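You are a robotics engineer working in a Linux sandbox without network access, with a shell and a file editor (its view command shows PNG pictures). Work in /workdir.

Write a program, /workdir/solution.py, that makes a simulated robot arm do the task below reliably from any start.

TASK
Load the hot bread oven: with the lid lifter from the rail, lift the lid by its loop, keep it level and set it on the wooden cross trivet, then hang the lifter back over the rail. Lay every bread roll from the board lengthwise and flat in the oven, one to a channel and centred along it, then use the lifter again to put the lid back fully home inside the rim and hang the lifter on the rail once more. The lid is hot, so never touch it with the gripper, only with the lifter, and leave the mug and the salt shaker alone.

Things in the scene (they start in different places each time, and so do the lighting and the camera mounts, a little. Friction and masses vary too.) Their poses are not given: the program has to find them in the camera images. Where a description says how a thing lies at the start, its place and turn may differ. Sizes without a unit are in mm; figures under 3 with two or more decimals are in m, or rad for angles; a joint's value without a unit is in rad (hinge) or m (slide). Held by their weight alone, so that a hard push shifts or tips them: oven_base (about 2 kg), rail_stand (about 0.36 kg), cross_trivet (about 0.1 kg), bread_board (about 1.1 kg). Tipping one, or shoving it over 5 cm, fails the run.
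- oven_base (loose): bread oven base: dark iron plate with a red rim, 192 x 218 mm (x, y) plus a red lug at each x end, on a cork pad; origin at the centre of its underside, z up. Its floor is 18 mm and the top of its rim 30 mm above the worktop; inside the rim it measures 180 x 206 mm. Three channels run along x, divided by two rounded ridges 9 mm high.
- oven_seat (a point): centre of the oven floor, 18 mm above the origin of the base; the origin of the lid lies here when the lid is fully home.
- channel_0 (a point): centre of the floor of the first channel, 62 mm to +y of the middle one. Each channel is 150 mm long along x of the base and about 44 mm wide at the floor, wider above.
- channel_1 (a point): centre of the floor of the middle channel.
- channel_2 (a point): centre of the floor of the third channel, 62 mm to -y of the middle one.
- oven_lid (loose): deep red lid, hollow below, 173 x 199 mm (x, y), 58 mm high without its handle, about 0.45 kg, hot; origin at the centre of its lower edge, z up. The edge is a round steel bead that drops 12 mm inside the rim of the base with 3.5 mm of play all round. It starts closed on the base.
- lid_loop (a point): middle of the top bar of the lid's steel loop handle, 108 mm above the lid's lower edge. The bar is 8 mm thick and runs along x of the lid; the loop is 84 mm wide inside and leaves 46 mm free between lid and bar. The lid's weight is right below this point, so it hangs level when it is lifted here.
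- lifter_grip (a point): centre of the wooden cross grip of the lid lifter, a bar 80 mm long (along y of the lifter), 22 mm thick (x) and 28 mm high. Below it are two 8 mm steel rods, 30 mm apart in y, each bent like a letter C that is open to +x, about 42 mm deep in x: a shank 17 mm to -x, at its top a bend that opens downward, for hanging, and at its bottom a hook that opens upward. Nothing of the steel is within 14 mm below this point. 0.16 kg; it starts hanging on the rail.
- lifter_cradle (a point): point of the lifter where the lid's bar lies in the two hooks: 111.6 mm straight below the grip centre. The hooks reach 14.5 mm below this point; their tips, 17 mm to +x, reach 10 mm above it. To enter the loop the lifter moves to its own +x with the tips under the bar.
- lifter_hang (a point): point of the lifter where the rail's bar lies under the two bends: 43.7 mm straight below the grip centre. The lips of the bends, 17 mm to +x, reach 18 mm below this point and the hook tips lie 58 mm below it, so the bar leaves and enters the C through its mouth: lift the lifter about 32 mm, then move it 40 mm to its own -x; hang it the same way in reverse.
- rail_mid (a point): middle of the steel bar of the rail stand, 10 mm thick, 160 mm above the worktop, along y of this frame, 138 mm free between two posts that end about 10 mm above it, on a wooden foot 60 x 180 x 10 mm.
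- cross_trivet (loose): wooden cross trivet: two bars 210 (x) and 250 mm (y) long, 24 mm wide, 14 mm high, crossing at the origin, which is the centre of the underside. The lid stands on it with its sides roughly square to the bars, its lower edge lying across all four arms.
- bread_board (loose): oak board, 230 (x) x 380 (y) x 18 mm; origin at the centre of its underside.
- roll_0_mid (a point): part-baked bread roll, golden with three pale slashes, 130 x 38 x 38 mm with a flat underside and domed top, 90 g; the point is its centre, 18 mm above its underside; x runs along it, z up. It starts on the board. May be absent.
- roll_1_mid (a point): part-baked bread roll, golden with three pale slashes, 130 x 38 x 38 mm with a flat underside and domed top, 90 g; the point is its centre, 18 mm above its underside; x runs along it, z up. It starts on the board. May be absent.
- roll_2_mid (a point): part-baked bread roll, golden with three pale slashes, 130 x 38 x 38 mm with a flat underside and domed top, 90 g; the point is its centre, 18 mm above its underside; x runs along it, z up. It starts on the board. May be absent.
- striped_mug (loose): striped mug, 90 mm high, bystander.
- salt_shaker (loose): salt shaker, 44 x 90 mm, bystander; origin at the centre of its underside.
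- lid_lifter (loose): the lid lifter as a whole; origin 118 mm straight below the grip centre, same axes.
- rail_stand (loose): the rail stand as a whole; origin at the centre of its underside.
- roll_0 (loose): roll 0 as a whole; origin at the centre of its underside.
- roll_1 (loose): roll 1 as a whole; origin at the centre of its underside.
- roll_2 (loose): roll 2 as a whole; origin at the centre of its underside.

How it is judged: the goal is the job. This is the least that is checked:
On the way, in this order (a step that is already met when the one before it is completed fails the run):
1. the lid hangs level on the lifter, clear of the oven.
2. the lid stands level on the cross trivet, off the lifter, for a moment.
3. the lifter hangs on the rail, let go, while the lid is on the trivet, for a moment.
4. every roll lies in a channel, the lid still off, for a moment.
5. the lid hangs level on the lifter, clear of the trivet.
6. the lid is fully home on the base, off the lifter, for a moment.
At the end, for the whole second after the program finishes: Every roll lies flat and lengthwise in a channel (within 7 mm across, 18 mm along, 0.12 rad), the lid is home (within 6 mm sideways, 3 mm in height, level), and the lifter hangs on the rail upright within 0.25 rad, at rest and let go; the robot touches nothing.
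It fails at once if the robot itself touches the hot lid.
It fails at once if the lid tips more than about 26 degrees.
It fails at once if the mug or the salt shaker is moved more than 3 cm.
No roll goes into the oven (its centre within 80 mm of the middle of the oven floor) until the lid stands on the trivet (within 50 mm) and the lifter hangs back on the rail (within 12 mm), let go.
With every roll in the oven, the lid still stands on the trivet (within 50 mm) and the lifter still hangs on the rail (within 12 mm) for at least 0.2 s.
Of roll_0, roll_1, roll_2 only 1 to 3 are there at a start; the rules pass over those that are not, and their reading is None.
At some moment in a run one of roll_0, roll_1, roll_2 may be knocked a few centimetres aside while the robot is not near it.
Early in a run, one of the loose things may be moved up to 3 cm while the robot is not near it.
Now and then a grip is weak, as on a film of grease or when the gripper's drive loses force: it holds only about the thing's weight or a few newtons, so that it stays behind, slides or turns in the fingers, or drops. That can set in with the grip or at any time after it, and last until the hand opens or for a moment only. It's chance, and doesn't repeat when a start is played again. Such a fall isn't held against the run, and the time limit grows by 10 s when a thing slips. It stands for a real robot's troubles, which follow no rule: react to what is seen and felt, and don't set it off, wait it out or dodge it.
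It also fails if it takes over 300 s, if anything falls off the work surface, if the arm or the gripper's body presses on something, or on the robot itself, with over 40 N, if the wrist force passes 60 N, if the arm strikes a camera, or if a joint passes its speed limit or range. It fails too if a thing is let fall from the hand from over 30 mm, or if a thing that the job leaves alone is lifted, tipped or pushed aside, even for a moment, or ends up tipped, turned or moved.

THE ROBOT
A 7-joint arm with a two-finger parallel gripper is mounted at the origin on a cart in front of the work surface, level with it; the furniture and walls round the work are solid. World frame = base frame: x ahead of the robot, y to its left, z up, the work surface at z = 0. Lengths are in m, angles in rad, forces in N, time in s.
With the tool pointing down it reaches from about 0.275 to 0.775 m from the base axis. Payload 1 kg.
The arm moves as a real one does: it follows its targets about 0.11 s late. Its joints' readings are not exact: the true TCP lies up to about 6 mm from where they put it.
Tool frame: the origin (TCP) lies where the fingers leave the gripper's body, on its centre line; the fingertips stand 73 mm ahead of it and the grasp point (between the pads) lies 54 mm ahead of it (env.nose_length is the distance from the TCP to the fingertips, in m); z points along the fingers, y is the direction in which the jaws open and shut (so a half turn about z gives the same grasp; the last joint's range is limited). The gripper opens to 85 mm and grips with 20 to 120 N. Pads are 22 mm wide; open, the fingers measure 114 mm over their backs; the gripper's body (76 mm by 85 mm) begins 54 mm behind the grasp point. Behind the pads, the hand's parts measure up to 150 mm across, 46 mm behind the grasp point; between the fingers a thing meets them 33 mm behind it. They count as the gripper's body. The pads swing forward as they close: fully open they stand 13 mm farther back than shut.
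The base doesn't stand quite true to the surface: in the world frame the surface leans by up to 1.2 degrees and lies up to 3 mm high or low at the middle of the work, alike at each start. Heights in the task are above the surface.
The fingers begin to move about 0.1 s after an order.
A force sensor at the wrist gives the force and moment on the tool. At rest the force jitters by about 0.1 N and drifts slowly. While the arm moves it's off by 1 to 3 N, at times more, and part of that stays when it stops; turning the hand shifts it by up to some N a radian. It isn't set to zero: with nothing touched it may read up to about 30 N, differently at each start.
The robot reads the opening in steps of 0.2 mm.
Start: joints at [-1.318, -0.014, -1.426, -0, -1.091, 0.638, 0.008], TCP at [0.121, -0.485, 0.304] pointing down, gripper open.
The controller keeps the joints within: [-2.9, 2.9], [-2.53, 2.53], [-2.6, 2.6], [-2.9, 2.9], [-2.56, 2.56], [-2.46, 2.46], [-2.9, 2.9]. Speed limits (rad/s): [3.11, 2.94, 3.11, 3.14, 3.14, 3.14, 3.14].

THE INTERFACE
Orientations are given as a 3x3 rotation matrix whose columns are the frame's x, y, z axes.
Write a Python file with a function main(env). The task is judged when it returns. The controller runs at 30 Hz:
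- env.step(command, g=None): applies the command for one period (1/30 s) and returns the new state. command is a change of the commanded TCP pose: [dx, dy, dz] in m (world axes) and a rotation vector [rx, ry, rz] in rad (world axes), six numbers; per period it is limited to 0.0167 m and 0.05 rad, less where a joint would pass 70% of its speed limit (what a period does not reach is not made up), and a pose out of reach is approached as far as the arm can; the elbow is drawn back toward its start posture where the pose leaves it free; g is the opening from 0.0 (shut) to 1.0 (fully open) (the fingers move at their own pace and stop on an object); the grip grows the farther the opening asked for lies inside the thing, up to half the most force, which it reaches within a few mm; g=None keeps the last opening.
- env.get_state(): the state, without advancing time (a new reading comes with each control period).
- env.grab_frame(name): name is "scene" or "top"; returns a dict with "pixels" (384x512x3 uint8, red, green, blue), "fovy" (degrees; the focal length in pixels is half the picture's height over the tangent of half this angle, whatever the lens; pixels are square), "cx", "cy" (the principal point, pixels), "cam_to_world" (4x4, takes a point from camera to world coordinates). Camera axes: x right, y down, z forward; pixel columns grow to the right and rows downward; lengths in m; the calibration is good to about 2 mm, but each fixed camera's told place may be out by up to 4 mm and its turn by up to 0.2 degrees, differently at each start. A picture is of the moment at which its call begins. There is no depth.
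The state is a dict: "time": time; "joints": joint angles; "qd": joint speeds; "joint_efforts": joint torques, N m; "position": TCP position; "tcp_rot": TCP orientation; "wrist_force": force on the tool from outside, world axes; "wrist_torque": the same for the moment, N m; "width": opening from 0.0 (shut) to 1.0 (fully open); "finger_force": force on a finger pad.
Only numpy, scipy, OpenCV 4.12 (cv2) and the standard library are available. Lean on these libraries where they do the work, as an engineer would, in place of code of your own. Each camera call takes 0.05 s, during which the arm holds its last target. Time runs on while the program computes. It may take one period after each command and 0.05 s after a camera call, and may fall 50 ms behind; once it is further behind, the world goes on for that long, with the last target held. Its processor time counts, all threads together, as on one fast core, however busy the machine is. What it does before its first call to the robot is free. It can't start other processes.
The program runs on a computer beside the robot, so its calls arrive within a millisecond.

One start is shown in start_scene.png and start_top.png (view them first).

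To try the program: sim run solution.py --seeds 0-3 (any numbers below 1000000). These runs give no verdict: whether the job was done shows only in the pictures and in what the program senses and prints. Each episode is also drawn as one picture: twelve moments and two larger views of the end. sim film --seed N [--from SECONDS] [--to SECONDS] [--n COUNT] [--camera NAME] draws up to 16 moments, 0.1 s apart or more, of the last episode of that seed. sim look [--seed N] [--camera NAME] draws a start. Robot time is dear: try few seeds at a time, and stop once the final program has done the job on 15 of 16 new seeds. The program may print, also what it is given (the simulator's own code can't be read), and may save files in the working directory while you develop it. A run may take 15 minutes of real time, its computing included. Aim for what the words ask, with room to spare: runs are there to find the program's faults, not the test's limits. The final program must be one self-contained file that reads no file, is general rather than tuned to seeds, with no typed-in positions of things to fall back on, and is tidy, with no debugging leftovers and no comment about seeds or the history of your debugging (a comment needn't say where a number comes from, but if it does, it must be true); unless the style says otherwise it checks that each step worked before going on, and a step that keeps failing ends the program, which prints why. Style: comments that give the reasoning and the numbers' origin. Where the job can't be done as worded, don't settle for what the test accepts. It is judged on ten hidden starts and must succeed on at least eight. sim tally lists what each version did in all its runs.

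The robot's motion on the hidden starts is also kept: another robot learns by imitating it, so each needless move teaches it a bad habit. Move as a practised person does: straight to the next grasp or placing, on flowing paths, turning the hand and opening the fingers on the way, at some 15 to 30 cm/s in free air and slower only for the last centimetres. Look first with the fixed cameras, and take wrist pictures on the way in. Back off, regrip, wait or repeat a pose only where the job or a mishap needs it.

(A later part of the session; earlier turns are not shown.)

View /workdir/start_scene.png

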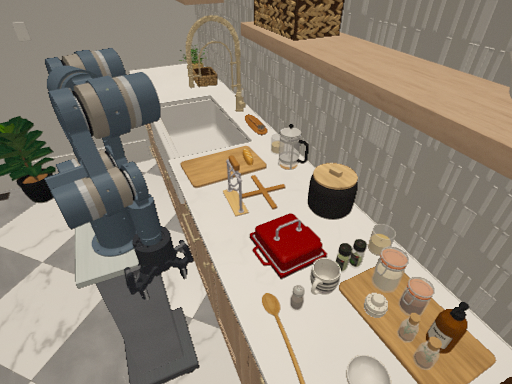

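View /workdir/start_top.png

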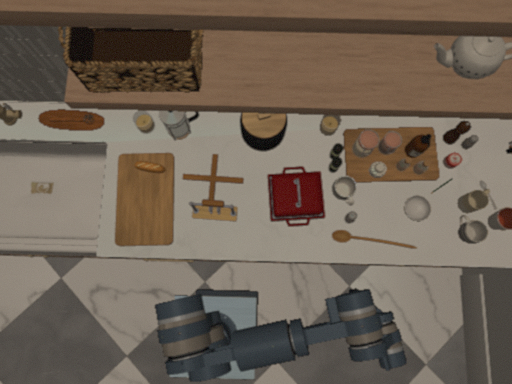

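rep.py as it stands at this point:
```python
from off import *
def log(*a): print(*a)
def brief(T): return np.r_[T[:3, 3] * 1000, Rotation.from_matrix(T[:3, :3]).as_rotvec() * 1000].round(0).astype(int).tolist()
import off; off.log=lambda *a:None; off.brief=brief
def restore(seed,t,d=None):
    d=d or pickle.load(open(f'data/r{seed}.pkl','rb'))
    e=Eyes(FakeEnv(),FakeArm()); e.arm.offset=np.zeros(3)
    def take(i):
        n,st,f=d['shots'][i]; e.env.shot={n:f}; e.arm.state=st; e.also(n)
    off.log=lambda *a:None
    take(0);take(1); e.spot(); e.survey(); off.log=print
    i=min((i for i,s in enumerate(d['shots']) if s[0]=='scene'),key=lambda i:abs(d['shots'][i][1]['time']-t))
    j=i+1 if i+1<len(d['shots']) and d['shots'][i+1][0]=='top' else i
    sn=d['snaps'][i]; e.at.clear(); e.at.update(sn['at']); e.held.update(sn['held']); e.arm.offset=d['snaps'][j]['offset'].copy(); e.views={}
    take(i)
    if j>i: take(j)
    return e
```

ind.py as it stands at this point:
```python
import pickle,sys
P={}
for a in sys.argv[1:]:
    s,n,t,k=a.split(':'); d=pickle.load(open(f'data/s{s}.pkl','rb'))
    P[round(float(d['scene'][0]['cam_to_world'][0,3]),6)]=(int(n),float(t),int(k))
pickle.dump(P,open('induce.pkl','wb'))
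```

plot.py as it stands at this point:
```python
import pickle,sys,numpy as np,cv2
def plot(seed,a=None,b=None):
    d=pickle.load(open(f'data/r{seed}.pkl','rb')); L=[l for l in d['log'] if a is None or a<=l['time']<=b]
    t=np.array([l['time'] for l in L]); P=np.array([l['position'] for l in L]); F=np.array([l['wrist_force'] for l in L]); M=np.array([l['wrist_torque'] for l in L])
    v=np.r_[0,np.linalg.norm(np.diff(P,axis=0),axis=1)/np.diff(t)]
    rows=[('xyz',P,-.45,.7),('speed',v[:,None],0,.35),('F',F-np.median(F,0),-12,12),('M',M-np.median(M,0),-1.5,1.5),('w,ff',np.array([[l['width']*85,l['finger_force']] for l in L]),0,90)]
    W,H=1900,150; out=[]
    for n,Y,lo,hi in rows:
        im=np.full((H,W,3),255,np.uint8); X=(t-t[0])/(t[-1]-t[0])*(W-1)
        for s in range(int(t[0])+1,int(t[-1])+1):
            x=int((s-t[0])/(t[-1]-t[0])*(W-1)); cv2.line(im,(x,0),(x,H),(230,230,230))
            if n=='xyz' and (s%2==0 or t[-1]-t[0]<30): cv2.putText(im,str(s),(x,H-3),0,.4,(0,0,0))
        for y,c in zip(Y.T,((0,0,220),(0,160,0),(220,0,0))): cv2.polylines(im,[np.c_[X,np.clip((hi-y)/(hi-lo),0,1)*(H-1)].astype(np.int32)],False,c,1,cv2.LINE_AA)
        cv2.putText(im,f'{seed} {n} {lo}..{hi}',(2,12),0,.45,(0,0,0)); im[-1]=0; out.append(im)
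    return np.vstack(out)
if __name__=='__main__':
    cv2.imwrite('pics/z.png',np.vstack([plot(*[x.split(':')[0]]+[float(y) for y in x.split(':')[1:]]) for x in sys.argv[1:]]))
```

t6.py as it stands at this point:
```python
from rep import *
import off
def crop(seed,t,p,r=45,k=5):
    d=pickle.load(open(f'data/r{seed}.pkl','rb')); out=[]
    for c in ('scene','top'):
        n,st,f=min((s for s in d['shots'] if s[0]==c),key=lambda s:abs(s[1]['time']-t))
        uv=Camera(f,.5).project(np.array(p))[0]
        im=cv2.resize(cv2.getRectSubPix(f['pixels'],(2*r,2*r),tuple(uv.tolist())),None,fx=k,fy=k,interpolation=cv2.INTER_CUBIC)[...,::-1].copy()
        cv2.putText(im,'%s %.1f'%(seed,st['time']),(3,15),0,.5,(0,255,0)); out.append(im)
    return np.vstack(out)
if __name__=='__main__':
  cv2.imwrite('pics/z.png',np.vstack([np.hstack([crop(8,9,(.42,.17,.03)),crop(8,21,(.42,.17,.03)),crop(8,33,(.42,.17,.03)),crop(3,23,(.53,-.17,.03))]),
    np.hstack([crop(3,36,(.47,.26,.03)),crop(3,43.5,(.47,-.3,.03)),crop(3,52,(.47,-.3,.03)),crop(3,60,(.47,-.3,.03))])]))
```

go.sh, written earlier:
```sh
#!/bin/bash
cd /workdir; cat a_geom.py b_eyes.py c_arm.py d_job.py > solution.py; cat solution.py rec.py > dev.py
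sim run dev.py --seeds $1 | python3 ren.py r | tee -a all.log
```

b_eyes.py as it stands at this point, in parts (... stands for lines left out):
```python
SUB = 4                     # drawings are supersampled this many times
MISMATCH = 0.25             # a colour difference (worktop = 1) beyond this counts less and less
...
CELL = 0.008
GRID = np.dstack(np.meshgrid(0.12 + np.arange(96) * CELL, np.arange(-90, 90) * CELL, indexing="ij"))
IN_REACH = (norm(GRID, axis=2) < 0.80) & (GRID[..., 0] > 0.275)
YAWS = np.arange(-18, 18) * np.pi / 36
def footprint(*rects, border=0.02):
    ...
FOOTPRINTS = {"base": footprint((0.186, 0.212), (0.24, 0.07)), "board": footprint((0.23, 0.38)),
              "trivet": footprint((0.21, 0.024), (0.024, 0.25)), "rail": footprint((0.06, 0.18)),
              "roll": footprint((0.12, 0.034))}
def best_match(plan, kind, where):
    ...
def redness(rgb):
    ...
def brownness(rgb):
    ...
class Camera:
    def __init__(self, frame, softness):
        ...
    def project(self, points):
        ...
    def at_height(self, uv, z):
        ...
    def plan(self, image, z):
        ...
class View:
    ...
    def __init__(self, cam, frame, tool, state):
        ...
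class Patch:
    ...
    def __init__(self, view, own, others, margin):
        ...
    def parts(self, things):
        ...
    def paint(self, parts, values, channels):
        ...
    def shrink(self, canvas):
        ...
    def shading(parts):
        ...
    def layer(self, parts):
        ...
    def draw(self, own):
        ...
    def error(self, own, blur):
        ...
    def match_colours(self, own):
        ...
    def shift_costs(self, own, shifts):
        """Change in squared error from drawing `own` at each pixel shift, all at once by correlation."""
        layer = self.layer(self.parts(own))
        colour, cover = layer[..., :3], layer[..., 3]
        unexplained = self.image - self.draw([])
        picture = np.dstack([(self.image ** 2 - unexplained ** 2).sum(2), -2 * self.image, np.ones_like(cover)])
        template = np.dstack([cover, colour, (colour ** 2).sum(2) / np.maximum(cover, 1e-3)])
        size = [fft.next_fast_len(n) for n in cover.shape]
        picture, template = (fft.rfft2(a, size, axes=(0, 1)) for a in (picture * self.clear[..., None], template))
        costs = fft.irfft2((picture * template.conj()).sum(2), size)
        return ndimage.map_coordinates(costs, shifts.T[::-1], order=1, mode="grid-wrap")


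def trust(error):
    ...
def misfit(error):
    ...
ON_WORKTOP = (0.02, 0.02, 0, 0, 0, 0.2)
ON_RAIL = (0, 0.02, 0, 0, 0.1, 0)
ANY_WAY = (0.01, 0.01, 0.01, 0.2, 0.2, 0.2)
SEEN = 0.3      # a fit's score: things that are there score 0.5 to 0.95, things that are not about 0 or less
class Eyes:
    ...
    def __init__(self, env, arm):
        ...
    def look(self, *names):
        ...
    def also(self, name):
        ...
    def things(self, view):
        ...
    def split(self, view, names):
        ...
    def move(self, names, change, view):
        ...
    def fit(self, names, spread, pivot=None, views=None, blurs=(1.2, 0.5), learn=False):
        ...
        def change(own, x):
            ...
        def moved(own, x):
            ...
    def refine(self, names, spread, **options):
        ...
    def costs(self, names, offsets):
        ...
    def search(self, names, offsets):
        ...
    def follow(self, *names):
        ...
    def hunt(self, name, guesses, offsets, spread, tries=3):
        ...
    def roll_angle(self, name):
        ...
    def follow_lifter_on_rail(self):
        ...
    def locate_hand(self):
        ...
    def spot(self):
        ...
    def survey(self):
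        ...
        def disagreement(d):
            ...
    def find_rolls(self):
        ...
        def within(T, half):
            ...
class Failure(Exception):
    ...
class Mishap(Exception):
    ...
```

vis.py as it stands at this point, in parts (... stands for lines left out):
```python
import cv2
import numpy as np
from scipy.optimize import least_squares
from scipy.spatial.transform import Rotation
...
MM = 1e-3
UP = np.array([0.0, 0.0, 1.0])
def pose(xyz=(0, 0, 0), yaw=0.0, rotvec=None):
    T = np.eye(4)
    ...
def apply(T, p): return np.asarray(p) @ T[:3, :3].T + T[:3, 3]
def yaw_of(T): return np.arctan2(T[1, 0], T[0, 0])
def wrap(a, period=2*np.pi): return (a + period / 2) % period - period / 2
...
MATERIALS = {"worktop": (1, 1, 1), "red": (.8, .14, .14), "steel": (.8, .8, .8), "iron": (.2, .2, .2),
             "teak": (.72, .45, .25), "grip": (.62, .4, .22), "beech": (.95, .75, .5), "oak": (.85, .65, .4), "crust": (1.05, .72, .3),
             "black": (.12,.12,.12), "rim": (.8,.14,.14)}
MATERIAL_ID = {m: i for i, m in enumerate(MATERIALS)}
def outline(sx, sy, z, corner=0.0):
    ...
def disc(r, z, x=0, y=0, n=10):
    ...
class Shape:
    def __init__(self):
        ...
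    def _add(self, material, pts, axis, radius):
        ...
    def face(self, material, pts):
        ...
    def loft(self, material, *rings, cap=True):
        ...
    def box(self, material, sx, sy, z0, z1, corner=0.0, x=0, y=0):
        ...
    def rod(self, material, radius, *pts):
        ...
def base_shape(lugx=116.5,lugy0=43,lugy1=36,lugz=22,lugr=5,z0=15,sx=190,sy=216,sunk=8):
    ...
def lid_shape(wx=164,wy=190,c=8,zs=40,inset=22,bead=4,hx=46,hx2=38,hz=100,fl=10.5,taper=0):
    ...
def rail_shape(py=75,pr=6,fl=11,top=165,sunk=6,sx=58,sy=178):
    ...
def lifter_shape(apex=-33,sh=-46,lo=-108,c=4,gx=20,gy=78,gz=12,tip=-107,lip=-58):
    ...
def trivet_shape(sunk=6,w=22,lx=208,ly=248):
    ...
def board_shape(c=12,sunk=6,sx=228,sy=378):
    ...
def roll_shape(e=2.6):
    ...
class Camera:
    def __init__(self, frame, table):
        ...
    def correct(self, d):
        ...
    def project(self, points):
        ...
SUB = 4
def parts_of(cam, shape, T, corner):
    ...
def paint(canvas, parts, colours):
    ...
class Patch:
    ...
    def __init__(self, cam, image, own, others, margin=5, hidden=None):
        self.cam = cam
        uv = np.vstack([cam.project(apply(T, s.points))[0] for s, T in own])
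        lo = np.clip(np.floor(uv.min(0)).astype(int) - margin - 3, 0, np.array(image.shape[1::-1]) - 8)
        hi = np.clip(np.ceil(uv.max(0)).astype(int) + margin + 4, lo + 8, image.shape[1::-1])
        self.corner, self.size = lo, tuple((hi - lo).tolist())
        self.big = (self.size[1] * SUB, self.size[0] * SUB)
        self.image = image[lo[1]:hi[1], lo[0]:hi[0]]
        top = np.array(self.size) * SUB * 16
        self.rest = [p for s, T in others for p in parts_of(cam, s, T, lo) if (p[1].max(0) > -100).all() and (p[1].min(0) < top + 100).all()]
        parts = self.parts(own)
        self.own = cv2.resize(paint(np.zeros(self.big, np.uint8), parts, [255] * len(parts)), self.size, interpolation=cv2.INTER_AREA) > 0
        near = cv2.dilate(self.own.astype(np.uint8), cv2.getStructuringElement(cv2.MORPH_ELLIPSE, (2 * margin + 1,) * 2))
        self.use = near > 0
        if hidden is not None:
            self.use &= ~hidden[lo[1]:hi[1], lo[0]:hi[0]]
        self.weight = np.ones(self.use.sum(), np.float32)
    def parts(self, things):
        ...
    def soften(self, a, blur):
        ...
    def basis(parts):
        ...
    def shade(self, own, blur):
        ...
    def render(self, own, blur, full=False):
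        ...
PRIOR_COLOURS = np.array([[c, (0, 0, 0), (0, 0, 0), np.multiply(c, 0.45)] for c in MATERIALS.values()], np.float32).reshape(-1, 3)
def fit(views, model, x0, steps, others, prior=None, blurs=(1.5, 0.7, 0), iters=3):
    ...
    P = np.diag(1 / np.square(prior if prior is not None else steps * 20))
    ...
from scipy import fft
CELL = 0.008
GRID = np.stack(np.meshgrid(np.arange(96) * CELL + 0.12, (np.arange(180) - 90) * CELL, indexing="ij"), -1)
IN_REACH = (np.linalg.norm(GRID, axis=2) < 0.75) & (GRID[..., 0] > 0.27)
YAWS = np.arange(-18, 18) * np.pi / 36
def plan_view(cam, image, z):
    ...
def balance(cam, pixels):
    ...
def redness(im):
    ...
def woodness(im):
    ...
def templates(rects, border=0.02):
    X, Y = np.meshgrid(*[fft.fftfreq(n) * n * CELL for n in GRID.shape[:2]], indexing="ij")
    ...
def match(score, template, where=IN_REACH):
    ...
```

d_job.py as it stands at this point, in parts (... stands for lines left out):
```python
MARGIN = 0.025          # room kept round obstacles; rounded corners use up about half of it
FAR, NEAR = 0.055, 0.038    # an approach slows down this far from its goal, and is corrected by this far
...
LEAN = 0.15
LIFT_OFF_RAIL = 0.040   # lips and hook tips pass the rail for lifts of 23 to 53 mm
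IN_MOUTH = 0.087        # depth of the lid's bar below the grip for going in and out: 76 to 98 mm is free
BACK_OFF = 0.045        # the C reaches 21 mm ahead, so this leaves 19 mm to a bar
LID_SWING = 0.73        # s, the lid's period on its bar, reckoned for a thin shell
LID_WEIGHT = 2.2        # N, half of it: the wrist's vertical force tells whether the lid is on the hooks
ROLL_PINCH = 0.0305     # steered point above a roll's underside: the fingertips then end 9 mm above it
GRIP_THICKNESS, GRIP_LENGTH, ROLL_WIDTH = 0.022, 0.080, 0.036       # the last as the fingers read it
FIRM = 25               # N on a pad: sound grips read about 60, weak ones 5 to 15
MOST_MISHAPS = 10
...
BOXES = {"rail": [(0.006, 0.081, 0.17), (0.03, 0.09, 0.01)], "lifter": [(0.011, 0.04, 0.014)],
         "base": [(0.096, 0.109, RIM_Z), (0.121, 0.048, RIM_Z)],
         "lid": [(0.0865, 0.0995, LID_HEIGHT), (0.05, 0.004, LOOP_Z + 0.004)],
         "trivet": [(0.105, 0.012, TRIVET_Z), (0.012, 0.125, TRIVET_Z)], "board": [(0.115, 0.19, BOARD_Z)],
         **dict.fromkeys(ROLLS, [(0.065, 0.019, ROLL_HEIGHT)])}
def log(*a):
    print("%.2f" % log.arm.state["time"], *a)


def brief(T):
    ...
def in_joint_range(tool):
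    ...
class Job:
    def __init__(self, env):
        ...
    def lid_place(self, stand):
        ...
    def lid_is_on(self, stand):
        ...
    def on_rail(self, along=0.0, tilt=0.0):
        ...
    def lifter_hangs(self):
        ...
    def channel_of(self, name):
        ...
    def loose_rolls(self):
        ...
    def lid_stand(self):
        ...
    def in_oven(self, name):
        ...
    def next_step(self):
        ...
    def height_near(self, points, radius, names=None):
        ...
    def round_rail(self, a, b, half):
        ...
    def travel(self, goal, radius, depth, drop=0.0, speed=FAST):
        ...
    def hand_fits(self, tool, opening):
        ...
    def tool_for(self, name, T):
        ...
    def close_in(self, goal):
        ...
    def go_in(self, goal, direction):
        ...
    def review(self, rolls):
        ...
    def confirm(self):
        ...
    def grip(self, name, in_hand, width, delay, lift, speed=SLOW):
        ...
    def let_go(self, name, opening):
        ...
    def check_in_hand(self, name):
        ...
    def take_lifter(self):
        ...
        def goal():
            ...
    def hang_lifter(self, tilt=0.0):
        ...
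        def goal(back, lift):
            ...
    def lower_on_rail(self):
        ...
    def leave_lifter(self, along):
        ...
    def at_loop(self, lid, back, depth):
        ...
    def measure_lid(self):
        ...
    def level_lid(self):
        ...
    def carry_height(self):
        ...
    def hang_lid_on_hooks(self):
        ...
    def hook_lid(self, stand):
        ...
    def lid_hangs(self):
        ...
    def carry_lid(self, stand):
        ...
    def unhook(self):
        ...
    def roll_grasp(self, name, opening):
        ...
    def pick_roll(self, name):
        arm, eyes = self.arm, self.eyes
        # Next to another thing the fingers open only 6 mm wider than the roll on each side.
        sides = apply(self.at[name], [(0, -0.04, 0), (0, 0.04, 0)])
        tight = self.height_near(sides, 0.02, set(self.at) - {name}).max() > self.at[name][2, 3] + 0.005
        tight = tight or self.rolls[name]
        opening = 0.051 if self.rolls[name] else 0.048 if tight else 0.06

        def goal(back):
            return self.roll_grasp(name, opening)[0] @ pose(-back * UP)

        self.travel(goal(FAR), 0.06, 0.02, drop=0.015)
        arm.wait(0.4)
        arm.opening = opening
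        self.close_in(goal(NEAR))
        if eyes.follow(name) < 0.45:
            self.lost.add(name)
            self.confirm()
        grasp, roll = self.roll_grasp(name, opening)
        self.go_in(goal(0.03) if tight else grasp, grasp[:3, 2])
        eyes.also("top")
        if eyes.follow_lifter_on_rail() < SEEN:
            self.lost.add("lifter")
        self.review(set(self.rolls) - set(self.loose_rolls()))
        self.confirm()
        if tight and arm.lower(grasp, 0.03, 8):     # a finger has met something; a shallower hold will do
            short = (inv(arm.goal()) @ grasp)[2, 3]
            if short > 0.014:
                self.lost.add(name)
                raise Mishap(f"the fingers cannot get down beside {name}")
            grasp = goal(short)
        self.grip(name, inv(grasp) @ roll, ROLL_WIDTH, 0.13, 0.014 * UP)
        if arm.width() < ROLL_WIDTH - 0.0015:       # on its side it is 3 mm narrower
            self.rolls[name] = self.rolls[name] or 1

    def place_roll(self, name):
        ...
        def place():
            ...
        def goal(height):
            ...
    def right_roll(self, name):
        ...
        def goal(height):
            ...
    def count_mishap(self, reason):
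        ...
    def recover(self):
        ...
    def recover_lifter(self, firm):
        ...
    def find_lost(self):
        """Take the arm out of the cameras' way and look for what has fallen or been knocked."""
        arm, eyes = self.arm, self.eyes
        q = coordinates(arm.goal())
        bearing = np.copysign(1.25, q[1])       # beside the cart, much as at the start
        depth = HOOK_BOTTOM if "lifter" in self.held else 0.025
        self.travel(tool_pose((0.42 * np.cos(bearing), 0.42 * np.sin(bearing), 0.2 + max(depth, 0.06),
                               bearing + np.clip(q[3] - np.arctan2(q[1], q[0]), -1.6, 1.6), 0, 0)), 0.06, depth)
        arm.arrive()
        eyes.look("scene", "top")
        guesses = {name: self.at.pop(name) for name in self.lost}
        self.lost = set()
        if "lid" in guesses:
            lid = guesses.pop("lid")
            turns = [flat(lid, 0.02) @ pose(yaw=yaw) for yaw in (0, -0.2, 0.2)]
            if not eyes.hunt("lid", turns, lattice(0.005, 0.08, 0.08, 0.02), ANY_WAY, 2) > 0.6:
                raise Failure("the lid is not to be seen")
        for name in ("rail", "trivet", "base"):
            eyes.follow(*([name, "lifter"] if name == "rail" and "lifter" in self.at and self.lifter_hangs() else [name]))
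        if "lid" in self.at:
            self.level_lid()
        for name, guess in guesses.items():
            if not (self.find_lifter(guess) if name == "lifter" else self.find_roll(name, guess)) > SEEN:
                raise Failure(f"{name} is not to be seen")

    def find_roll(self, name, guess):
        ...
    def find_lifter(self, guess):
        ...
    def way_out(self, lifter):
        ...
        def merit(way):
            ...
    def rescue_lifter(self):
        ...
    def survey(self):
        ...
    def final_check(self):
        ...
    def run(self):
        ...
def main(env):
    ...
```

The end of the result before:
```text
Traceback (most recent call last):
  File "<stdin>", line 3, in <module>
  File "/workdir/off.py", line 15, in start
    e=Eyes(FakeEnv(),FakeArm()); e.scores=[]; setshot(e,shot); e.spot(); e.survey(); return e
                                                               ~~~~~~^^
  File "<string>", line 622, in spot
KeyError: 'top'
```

```bash
cd /workdir; export OMP_NUM_THREADS=1; sed -i 's/e.arm.state=shot\[.state.\]; e.look()/e.arm.state=shot["state"]; e.look("scene","top")/' off.py; python3 - <<'E'
from rep import *
for s in range(16):
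    e=start(first(s)); b=e.at['board']
    print(s, b[:2,3].round(3), round(yaw_of(b),2), sorted((round(float((inv(b)@e.at[n])[1,3]*np.sign(b[0,1])),3), round(float((inv(b)@e.at[n])[0,3]),3), round(float(wrap(yaw_of(inv(b)@e.at[n]),np.pi)),2)) for n in ROLLS if n in e.at))
E
```

```text
0 [ 0.496 -0.289] -1.56 [(-0.122, 0.021, 0.2), (-0.003, -0.012, -0.04), (0.121, -0.009, -0.07)]
1 [ 0.497 -0.289] -1.61 [(0.123, 0.005, -0.11)]
2 [ 0.503 -0.272] 1.5 [(-0.125, 0.014, -0.03), (0.008, -0.021, 0.08)]
3 [0.473 0.285] 1.5 [(-0.003, -0.027, 0.05)]
4 [ 0.512 -0.255] -1.53 [(-0.119, -0.028, 0.19), (0.006, 0.008, 0.06), (0.118, -0.001, 0.17)]
5 [0.57  0.322] 1.39 [(0.009, 0.022, -0.07)]
6 [ 0.513 -0.297] 1.51 [(-0.126, -0.012, -0.14), (0.002, -0.028, -0.05), (0.117, 0.029, 0.0)]
7 [0.563 0.33 ] -1.52 [(0.0, -0.009, -0.12)]
8 [ 0.498 -0.271] -1.58 [(0.125, 0.028, -0.05)]
9 [0.528 0.306] -1.46 [(-0.123, 0.0, -0.17), (0.009, -0.025, 0.04), (0.11, -0.023, 0.02)]
10 [ 0.525 -0.294] -1.45 [(-0.12, -0.023, 0.05), (-0.003, 0.009, -0.1)]
11 [ 0.487 -0.28 ] 1.49 [(0.01, 0.023, -0.08)]
12 [0.541 0.293] 1.48 [(0.006, -0.005, 0.15), (0.11, -0.025, 0.11)]
13 [0.524 0.326] 1.47 [(-0.119, 0.014, 0.03)]
14 [0.526 0.294] 1.51 [(-0.124, 0.029, 0.1), (0.127, 0.011, -0.06)]
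15 [ 0.503 -0.319] -1.61 [(-0.113, 0.024, -0.12)]
```

```bash
cd /workdir; python3 ind.py 1:2:1.5:8 12:2:1.1:8; ./go.sh 1,12 > last.log; grep -vE "follow|hand \[|lifter on rail|lid " last.log | cut -c1-200
```

```text
seed 1: ran (64.08 s)
  peaks (forces smoothed over 0.04 s; joint_speed as a share of its limit): {'wrist_N': 24.73, 'joint_speed': 0.62}
  printed:
    0.12 == take_lifter
    1.23 survey {'base': [453, 297, 0, 0, 0, 34], 'board': [497, -289, 0, 0, 0, -1613], 'trivet': [624, -6, 0, 0, 0, -1], 'rail': [477, -26, 0, 0, 0, -87], 'lid': [453, 297, 18, 0, 0, 34], 'lifter': [
    3.70 grip lifter 0.0213 59.416274428367615 [0, 0, 0, 0, 2, 1]
    6.18 lifter in hand 0.63 238 [0, 2, 1, 0, 0, 0]
    11.85 == hang_lifter
    13.57 lifter in hand 0.62 282 [0, 1, 1, 0, 0, 0]
    14.88 == pick_roll roll0
    17.98 grip roll0 0.0359 67.70191311836243 [-1, 0, 0, 1, 2, 1]
    17.98 == place_roll roll0
    19.52 INDUCE (2, 1.5, 8) [ 0.6   -0.034  0.24 ]
    19.95 MISHAP the load slipped out of the fingers
    20.55 recover roll0 ['roll0'] 0.02595386416861827 0.0
    24.42 hunt roll0 -188.8 0.75 [572, 67, 76, -10, 28, 766]
    24.75 hunt roll0 -188.8 0.75 [572, 67, 76, -23, 45, 778]
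    25.82 roll angle {0: 283, 1: 279, -1: 198, 2: 241}
    25.82 == pick_roll roll0
    30.08 grip roll0 0.0386 56.92253957502544 [0, 1, 0, 0, 2, 0]
    30.08 == right_roll roll0
    38.75 hunt roll0 -38.4 0.86 [387, -285, 21, -3, -3, -1548]
    38.95 hunt roll0 -37.8 0.84 [386, -285, 21, -1, 1, 1592]
    39.55 roll angle {0: 110, 1: 217, -1: 194, 2: 180}
    39.55 == pick_roll roll0
    43.72 grip roll0 0.0359 64.54020023345947 [0, -1, 0, 2, 1, 0]
    43.72 == place_roll roll0
    46.43 roll0 in hand 0.76 190 [1, 0, -2, 0, 5, 0]
    47.35 == take_lifter
    49.68 roll0 in oven [-5, -2, 0, 0, 0, -17]
    50.45 grip lifter 0.0213 59.8965060710907 [0, 0, 0, 1, 2, 0]
    52.90 lifter in hand 0.59 273 [0, -2, 1, 1, 0, 0]
    54.03 roll0 in oven [-8, -2, 0, 0, 0, -10]
    58.90 == hang_lifter
    60.58 lifter in hand 0.69 255 [0, 1, 2, 7, 0, 0]
seed 12: ran (40.98 s)
  peaks (forces smoothed over 0.04 s; joint_speed as a share of its limit): {'wrist_N': 29.84, 'joint_speed': 0.63}
  printed:
    0.12 == take_lifter
    0.20 jump ['lifter'] [0.   0.02 0.  ] -50.9 0.6
    1.30 survey {'base': [440, -271, 0, 0, 0, -131], 'board': [541, 293, 0, 0, 0, 1476], 'trivet': [626, -73, 0, 0, 0, -120], 'rail': [421, 34, 0, 0, 0, -10], 'lid': [440, -271, 18, 0, 0, -131], 'lift
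    3.83 grip lifter 0.0213 58.97006928920746 [1, 0, 0, -1, 3, -1]
    6.25 lifter in hand 0.72 289 [0, 2, 1, -8, 0, 0]
    11.35 == hang_lifter
    13.03 lifter in hand 0.56 207 [0, 2, -1, 1, 0, 0]
    14.35 == pick_roll roll0
    17.38 grip roll0 0.0359 66.68001294136047 [0, 0, 0, -1, 2, 0]
    17.38 == place_roll roll0
    18.52 INDUCE (2, 1.1, 8) [0.532 0.114 0.191]
    18.95 MISHAP the load slipped out of the fingers
    19.55 recover roll0 ['roll0'] 0.02595386416861827 0.0
    23.62 hunt roll0 -164.8 0.77 [532, 21, 5, -58, 72, 1437]
    23.85 hunt roll0 -165.4 0.77 [532, 21, 5, -61, 58, 1449]
    24.45 roll angle {0: 248, 1: 256, -1: 205, 2: 234}
    24.45 == pick_roll roll0
    29.38 grip roll0 0.0357 57.317612275946885 [0, -1, -1, 1, 1, 0]
    29.38 == right_roll roll0
    38.65 hunt roll0 -3.1 0.07 [576, 46, 17, -89, 115, 1203]
    38.92 hunt roll0 39.3 -0.0 [600, 37, 0, -97, 167, 955]
    39.68 roll angle {0: 605, 1: 625, -1: 618, 2: 614}
    Stopped: roll0 is not to be seen
seed 1 drawn, picture: /workdir/pics/film_45_1.png
seed 12 drawn, picture: /workdir/pics/film_45_12.png
2 run
```

```bash
cd /workdir; sim film --seed 12 --from 27 --to 38 --n 12 --camera scene; python3 plot.py 12:27:38 1:28:38
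```

```text
picture: /workdir/pics/part_4_12.png
```

View /workdir/pics/part_4_12.png

View /workdir/pics/z.png

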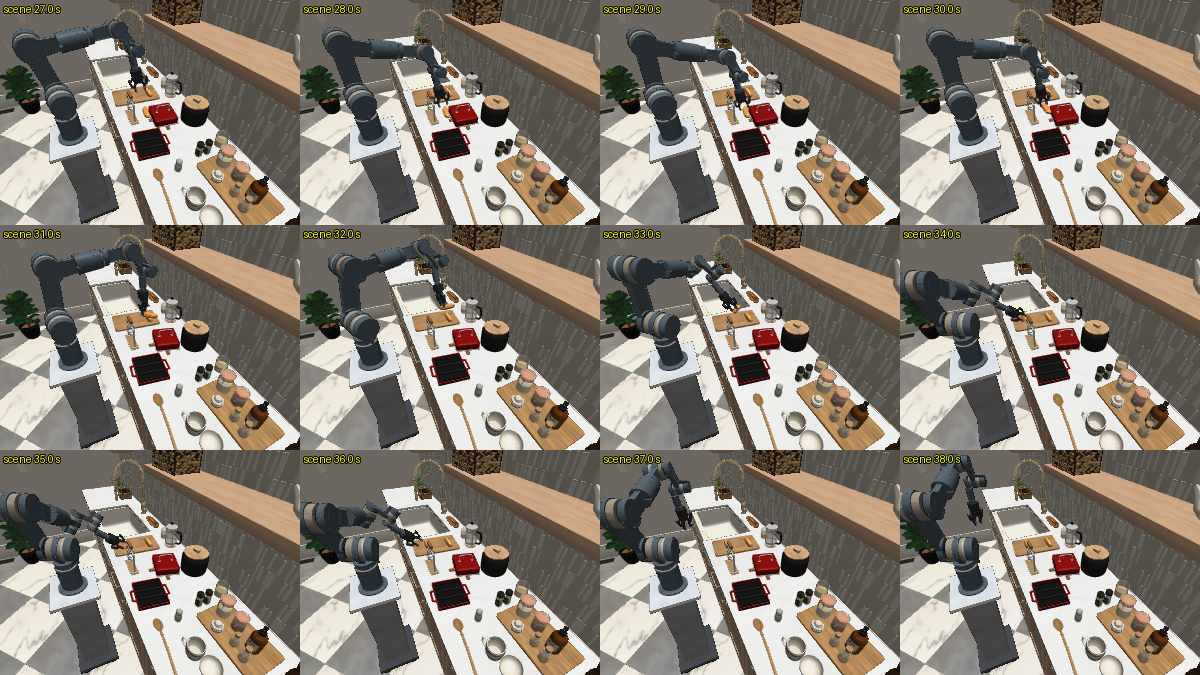

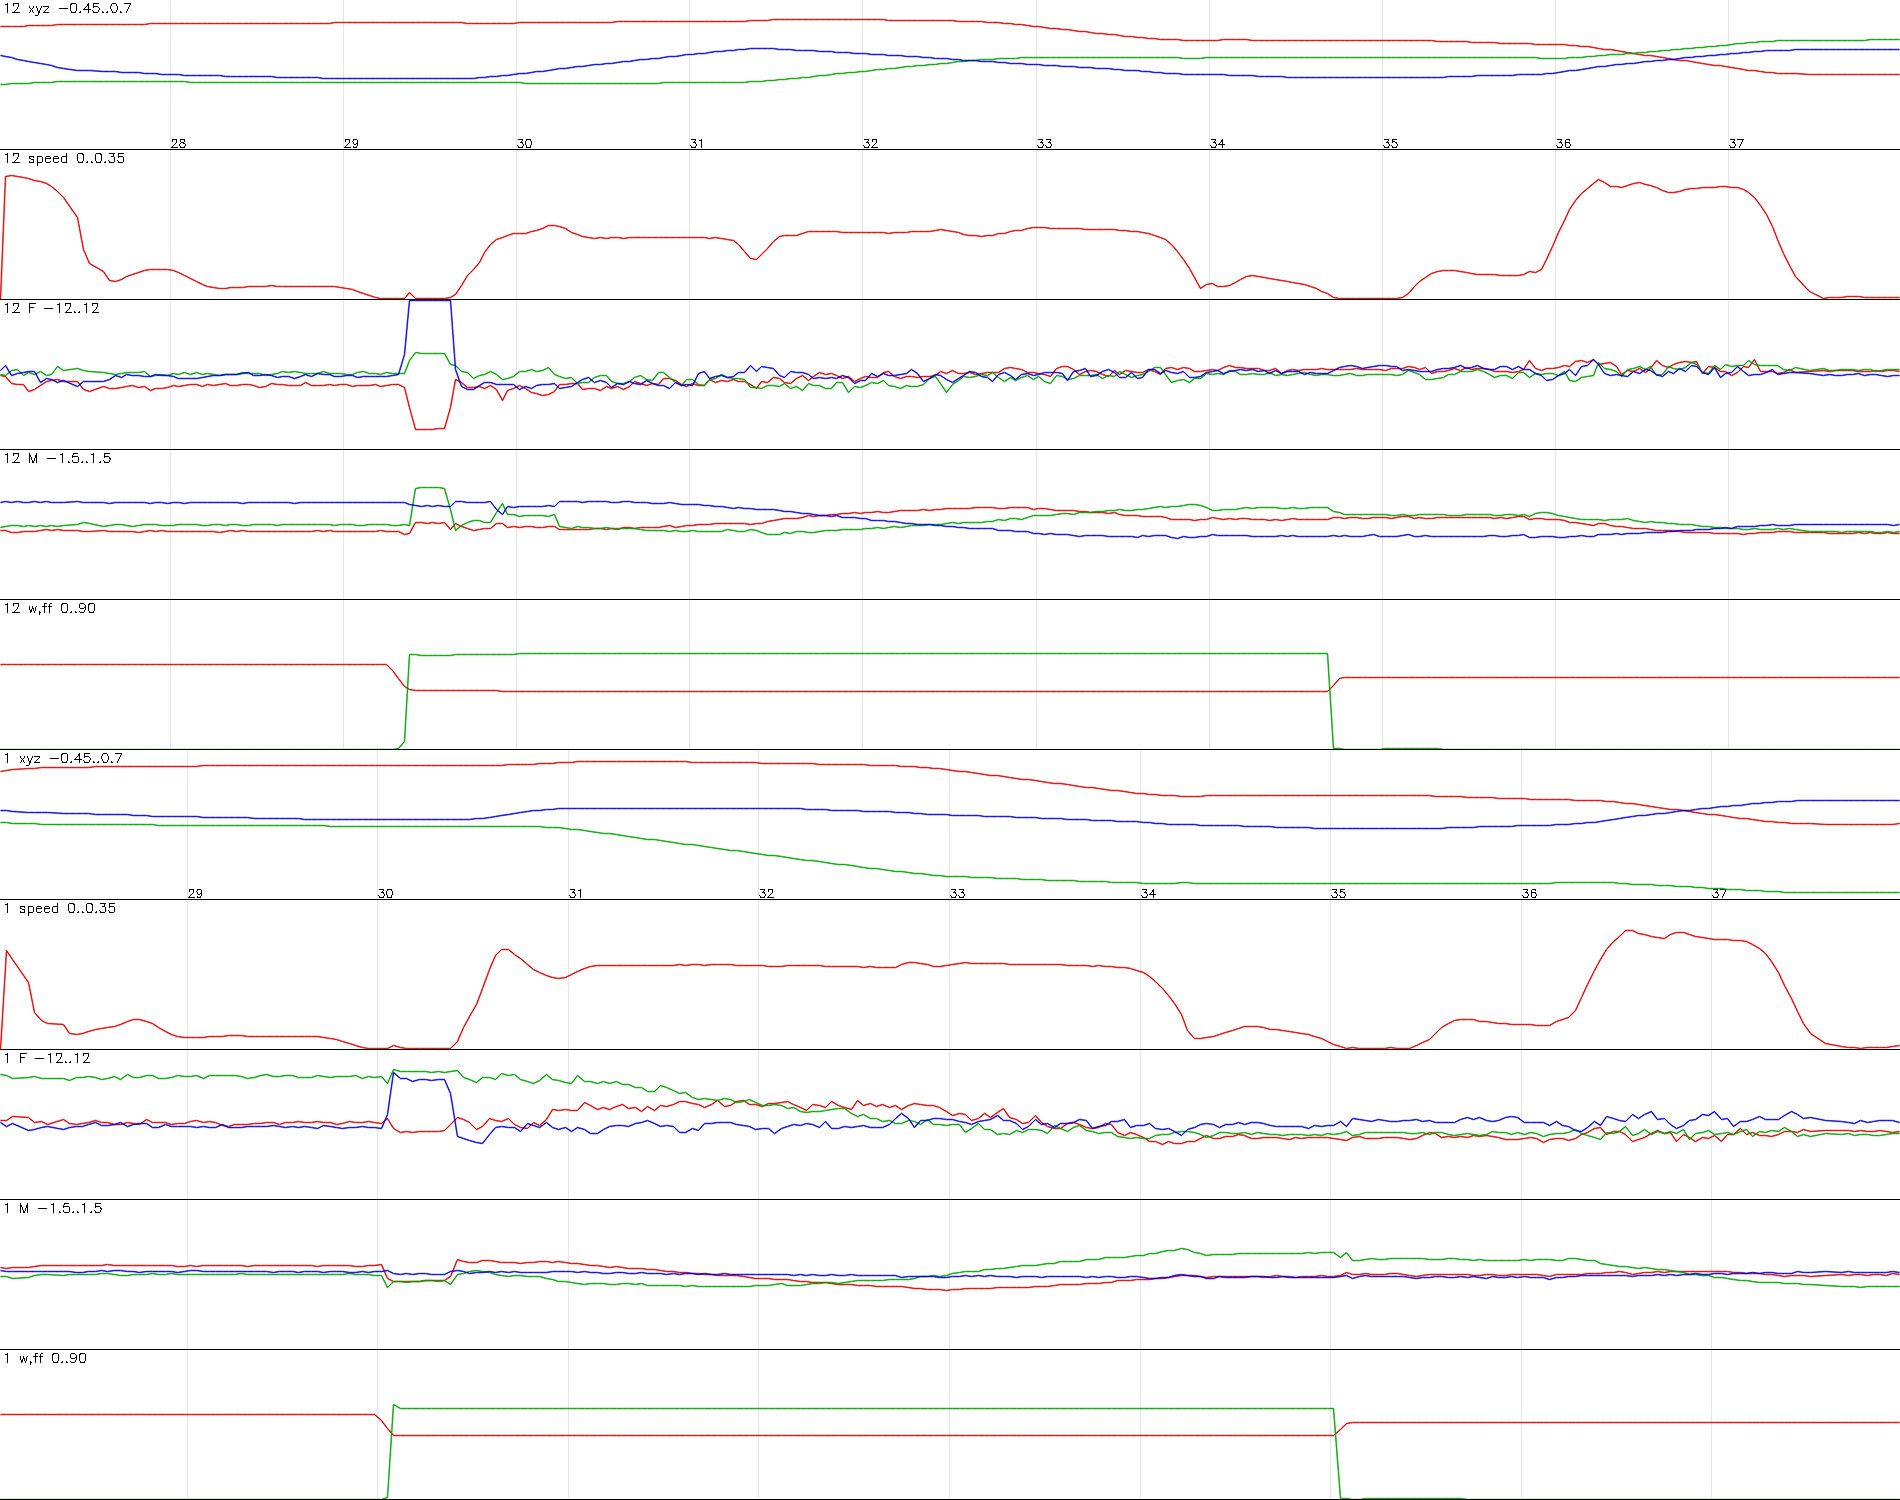

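```bash
cd /workdir; export OMP_NUM_THREADS=1; cp data/r12.pkl data/rright12.pkl; cp data/r1.pkl data/rright1.pkl; python3 - <<'E'
from t6 import *
e=restore('right12',37.7)
print({n:brief(T) for n,T in e.at.items()})
g=e.at['roll0']
e.at['roll0']=flat(g,BOARD_Z)
print(e.follow('roll0'), brief(e.at['roll0']), e.costs(['roll0'],np.zeros((1,3))))
for v in e.views.values(): print(v.cam.colours.reshape(-1,4,3)[[7,8,9],0])
tile(show(e,['roll0'],k=6,margin=20)+show(e,['lid'],k=4,margin=10))
E
```

View /workdir/pics/z.png

```text
{'base': [440, -271, 0, 0, 0, -130], 'board': [540, 291, 0, 0, 0, 1475], 'trivet': [627, -73, 0, 0, 0, -113], 'rail': [421, 33, 0, 0, 0, -12], 'roll1': [648, 257, 18, 0, 0, -1559], 'lid': [626, -73, 14, 0, 0, -118], 'lifter': [420, 30, 204, -58, 0, 3129], 'roll0': [455, 301, 36, 664, -662, -1464]}
follow ('roll0',) ['scene', 'top'] 0.45 175 [1, 7, 0, 0, 0, 37]
0.45483327 [462, 301, 18, 0, 0, -1531] [17.016]
[[0.851 0.689 0.491]
 [0.997 0.715 0.277]
 [1.231 1.056 0.69 ]]
[[0.767 0.593 0.405]
 [1.047 0.712 0.341]
 [1.184 1.146 0.839]]
```

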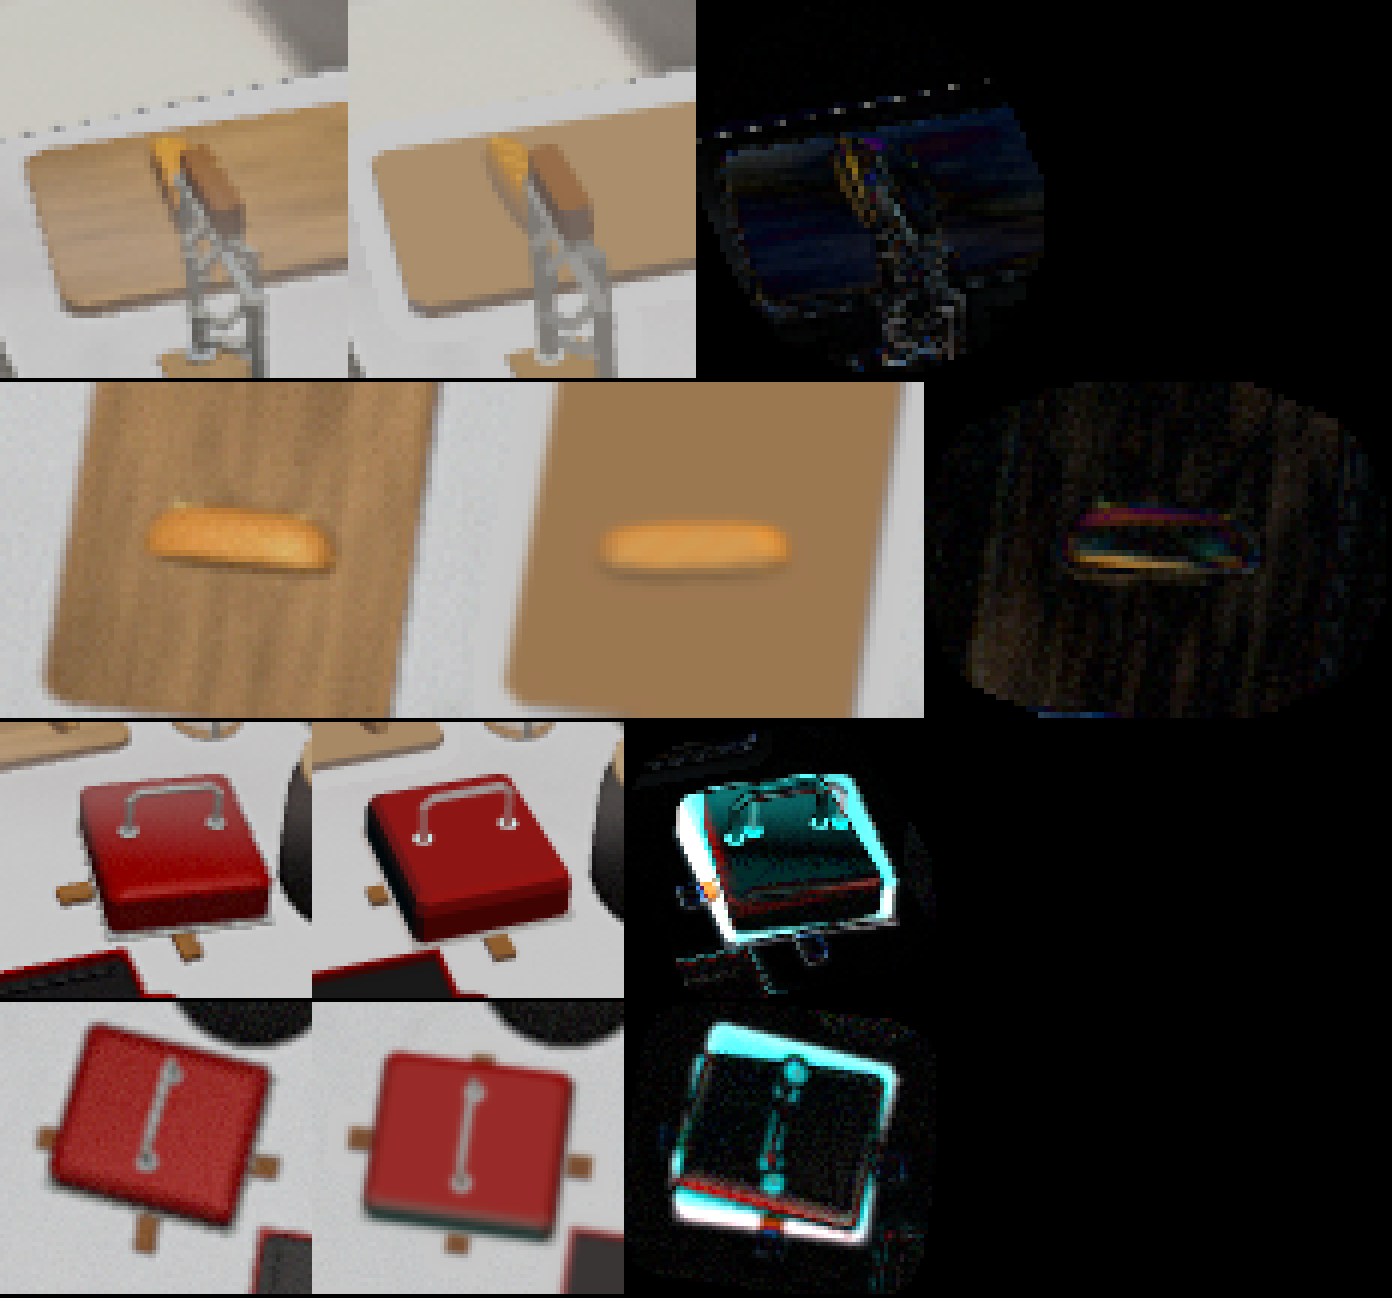

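```bash
cd /workdir; export OMP_NUM_THREADS=1; python3 - <<'E'
def rep(f,a,b):
    s=open(f).read(); assert s.count(a)==1,(s.count(a),a); open(f,'w').write(s.replace(a,b))
rep('b_eyes.py','''        layer = self.layer(self.parts(own))
        colour, cover = layer[..., :3], layer[..., 3]
''','''        parts = self.parts(own)
        layer, top = self.layer(parts), max((part[0] for part in parts), default=0)
        colour, cover = layer[..., :3], layer[..., 3]
        in_view = self.clear * (1 - self.layer([part for part in self.others if part[0] > top + 0.02])[..., 3])
''')
rep('b_eyes.py','(picture * self.clear[..., None], template)','(picture * in_view[..., None], template)')
rep('d_job.py','ROLL_WIDTH, 0.13, 0.014 * UP)','ROLL_WIDTH, 0.13, -(0.08 if tight else 0.014) * grasp[:3, 2])')
rep('d_job.py','''        for name in ("rail", "trivet", "base"):
''','''        for name in ("rail", "base", "lid" if "lid" in self.at and self.lid_is_on("trivet") else "trivet"):
''')
E
cat > t8.py <<'E'
import pickle
exec(open('a_geom.py').read()+open('b_eyes.py').read()+open('c_arm.py').read()+open('d_job.py').read().replace('print("%.2f" % log.arm.state["time"], *a)','print(*a)'))
import rep
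def job(seed,t):
    e0=rep.restore(seed,t); j=Job.__new__(Job); j.eyes=e0; j.at,j.held=e0.at,e0.held; j.rolls={n:0 for n in ROLLS if n in j.at}; return j
for s,t in (('right12',37.7),('right12',22.6),('right1',37.7),('right1',23.3),('near3',23.3),('right',42.5)):
    j=job(s,t); g=j.at.pop('roll0'); print('--',s,t); j.eyes.follow('lid'); print(j.find_roll('roll0',g), brief(j.at['roll0']))
E
python3 t8.py
```

```text
-- right12 37.7
jump ('lid',) [ 0.02  -0.004  0.   ] -3374.8 -2416.0
follow ('lid',) ['scene', 'top'] 0.84 3432 [21, 0, 0, 0, 0, -126]
hunt roll0 -11.5 0.75 [467, 292, 25, -52, -52, -1664]
hunt roll0 -13.2 0.75 [466, 292, 24, -46, 60, 1474]
roll angle {0: 146, 1: 129, -1: 140, 2: 115}
0.7521844 [466, 292, 24, -46, 60, 1474]
-- right12 22.6
follow ('lid',) ['scene', 'top'] 0.83 3608 [0, 0, 0, 0, 0, 4]
hunt roll0 -164.9 0.77 [532, 21, 6, -59, 72, 1438]
hunt roll0 -166.5 0.77 [532, 21, 6, -60, 57, 1447]
roll angle {0: 246, 1: 252, -1: 205, 2: 232}
0.76847625 [532, 21, 6, -60, 57, 1447]
-- right1 37.7
follow ('lid',) ['scene', 'top'] 0.9 3598 [-1, -3, 0, 0, 0, -3]
hunt roll0 -37.7 0.86 [387, -285, 21, -3, -3, -1548]
hunt roll0 -36.5 0.83 [386, -283, 22, 28, -36, 1595]
roll angle {0: 104, 1: 211, -1: 195, 2: 177}
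0.8644406 [387, -284, 18, 0, 0, -1546]
-- right1 23.3
follow ('lid',) ['scene', 'top'] 0.83 3663 [-1, -3, 0, 0, 0, -5]
hunt roll0 -188.6 0.77 [572, 69, 74, -11, 31, 761]
hunt roll0 -189.3 0.78 [572, 67, 76, -15, 29, 776]
roll angle {0: 221, 1: 216, -1: 139, 2: 186}
0.77775407 [573, 69, 72, 0, 0, 762]
-- near3 23.3
follow ('lid',) ['scene', 'top'] 0.89 3597 [0, -1, 0, 0, 0, 6]
hunt roll0 -251.4 0.8 [548, -156, 10, 218, 18, -3057]
hunt roll0 -251.9 0.8 [548, -156, 10, 206, 45, -3050]
roll angle {0: 251, 1: 332, -1: 346, 2: 309}
0.79937327 [548, -156, 10, 206, 45, -3050]
-- right 42.5
follow ('lid',) ['scene', 'top'] 0.91 3604 [-1, -3, 0, 0, 0, 0]
hunt roll0 -8.7 0.68 [452, -270, 39, -74, -73, -1601]
hunt roll0 -6.4 0.66 [452, -268, 36, -45, 60, 1498]
roll angle {0: 238, 1: 193, -1: 211, 2: 205}
0.68244255 [452, -270, 39, -74, -73, -1601]
```

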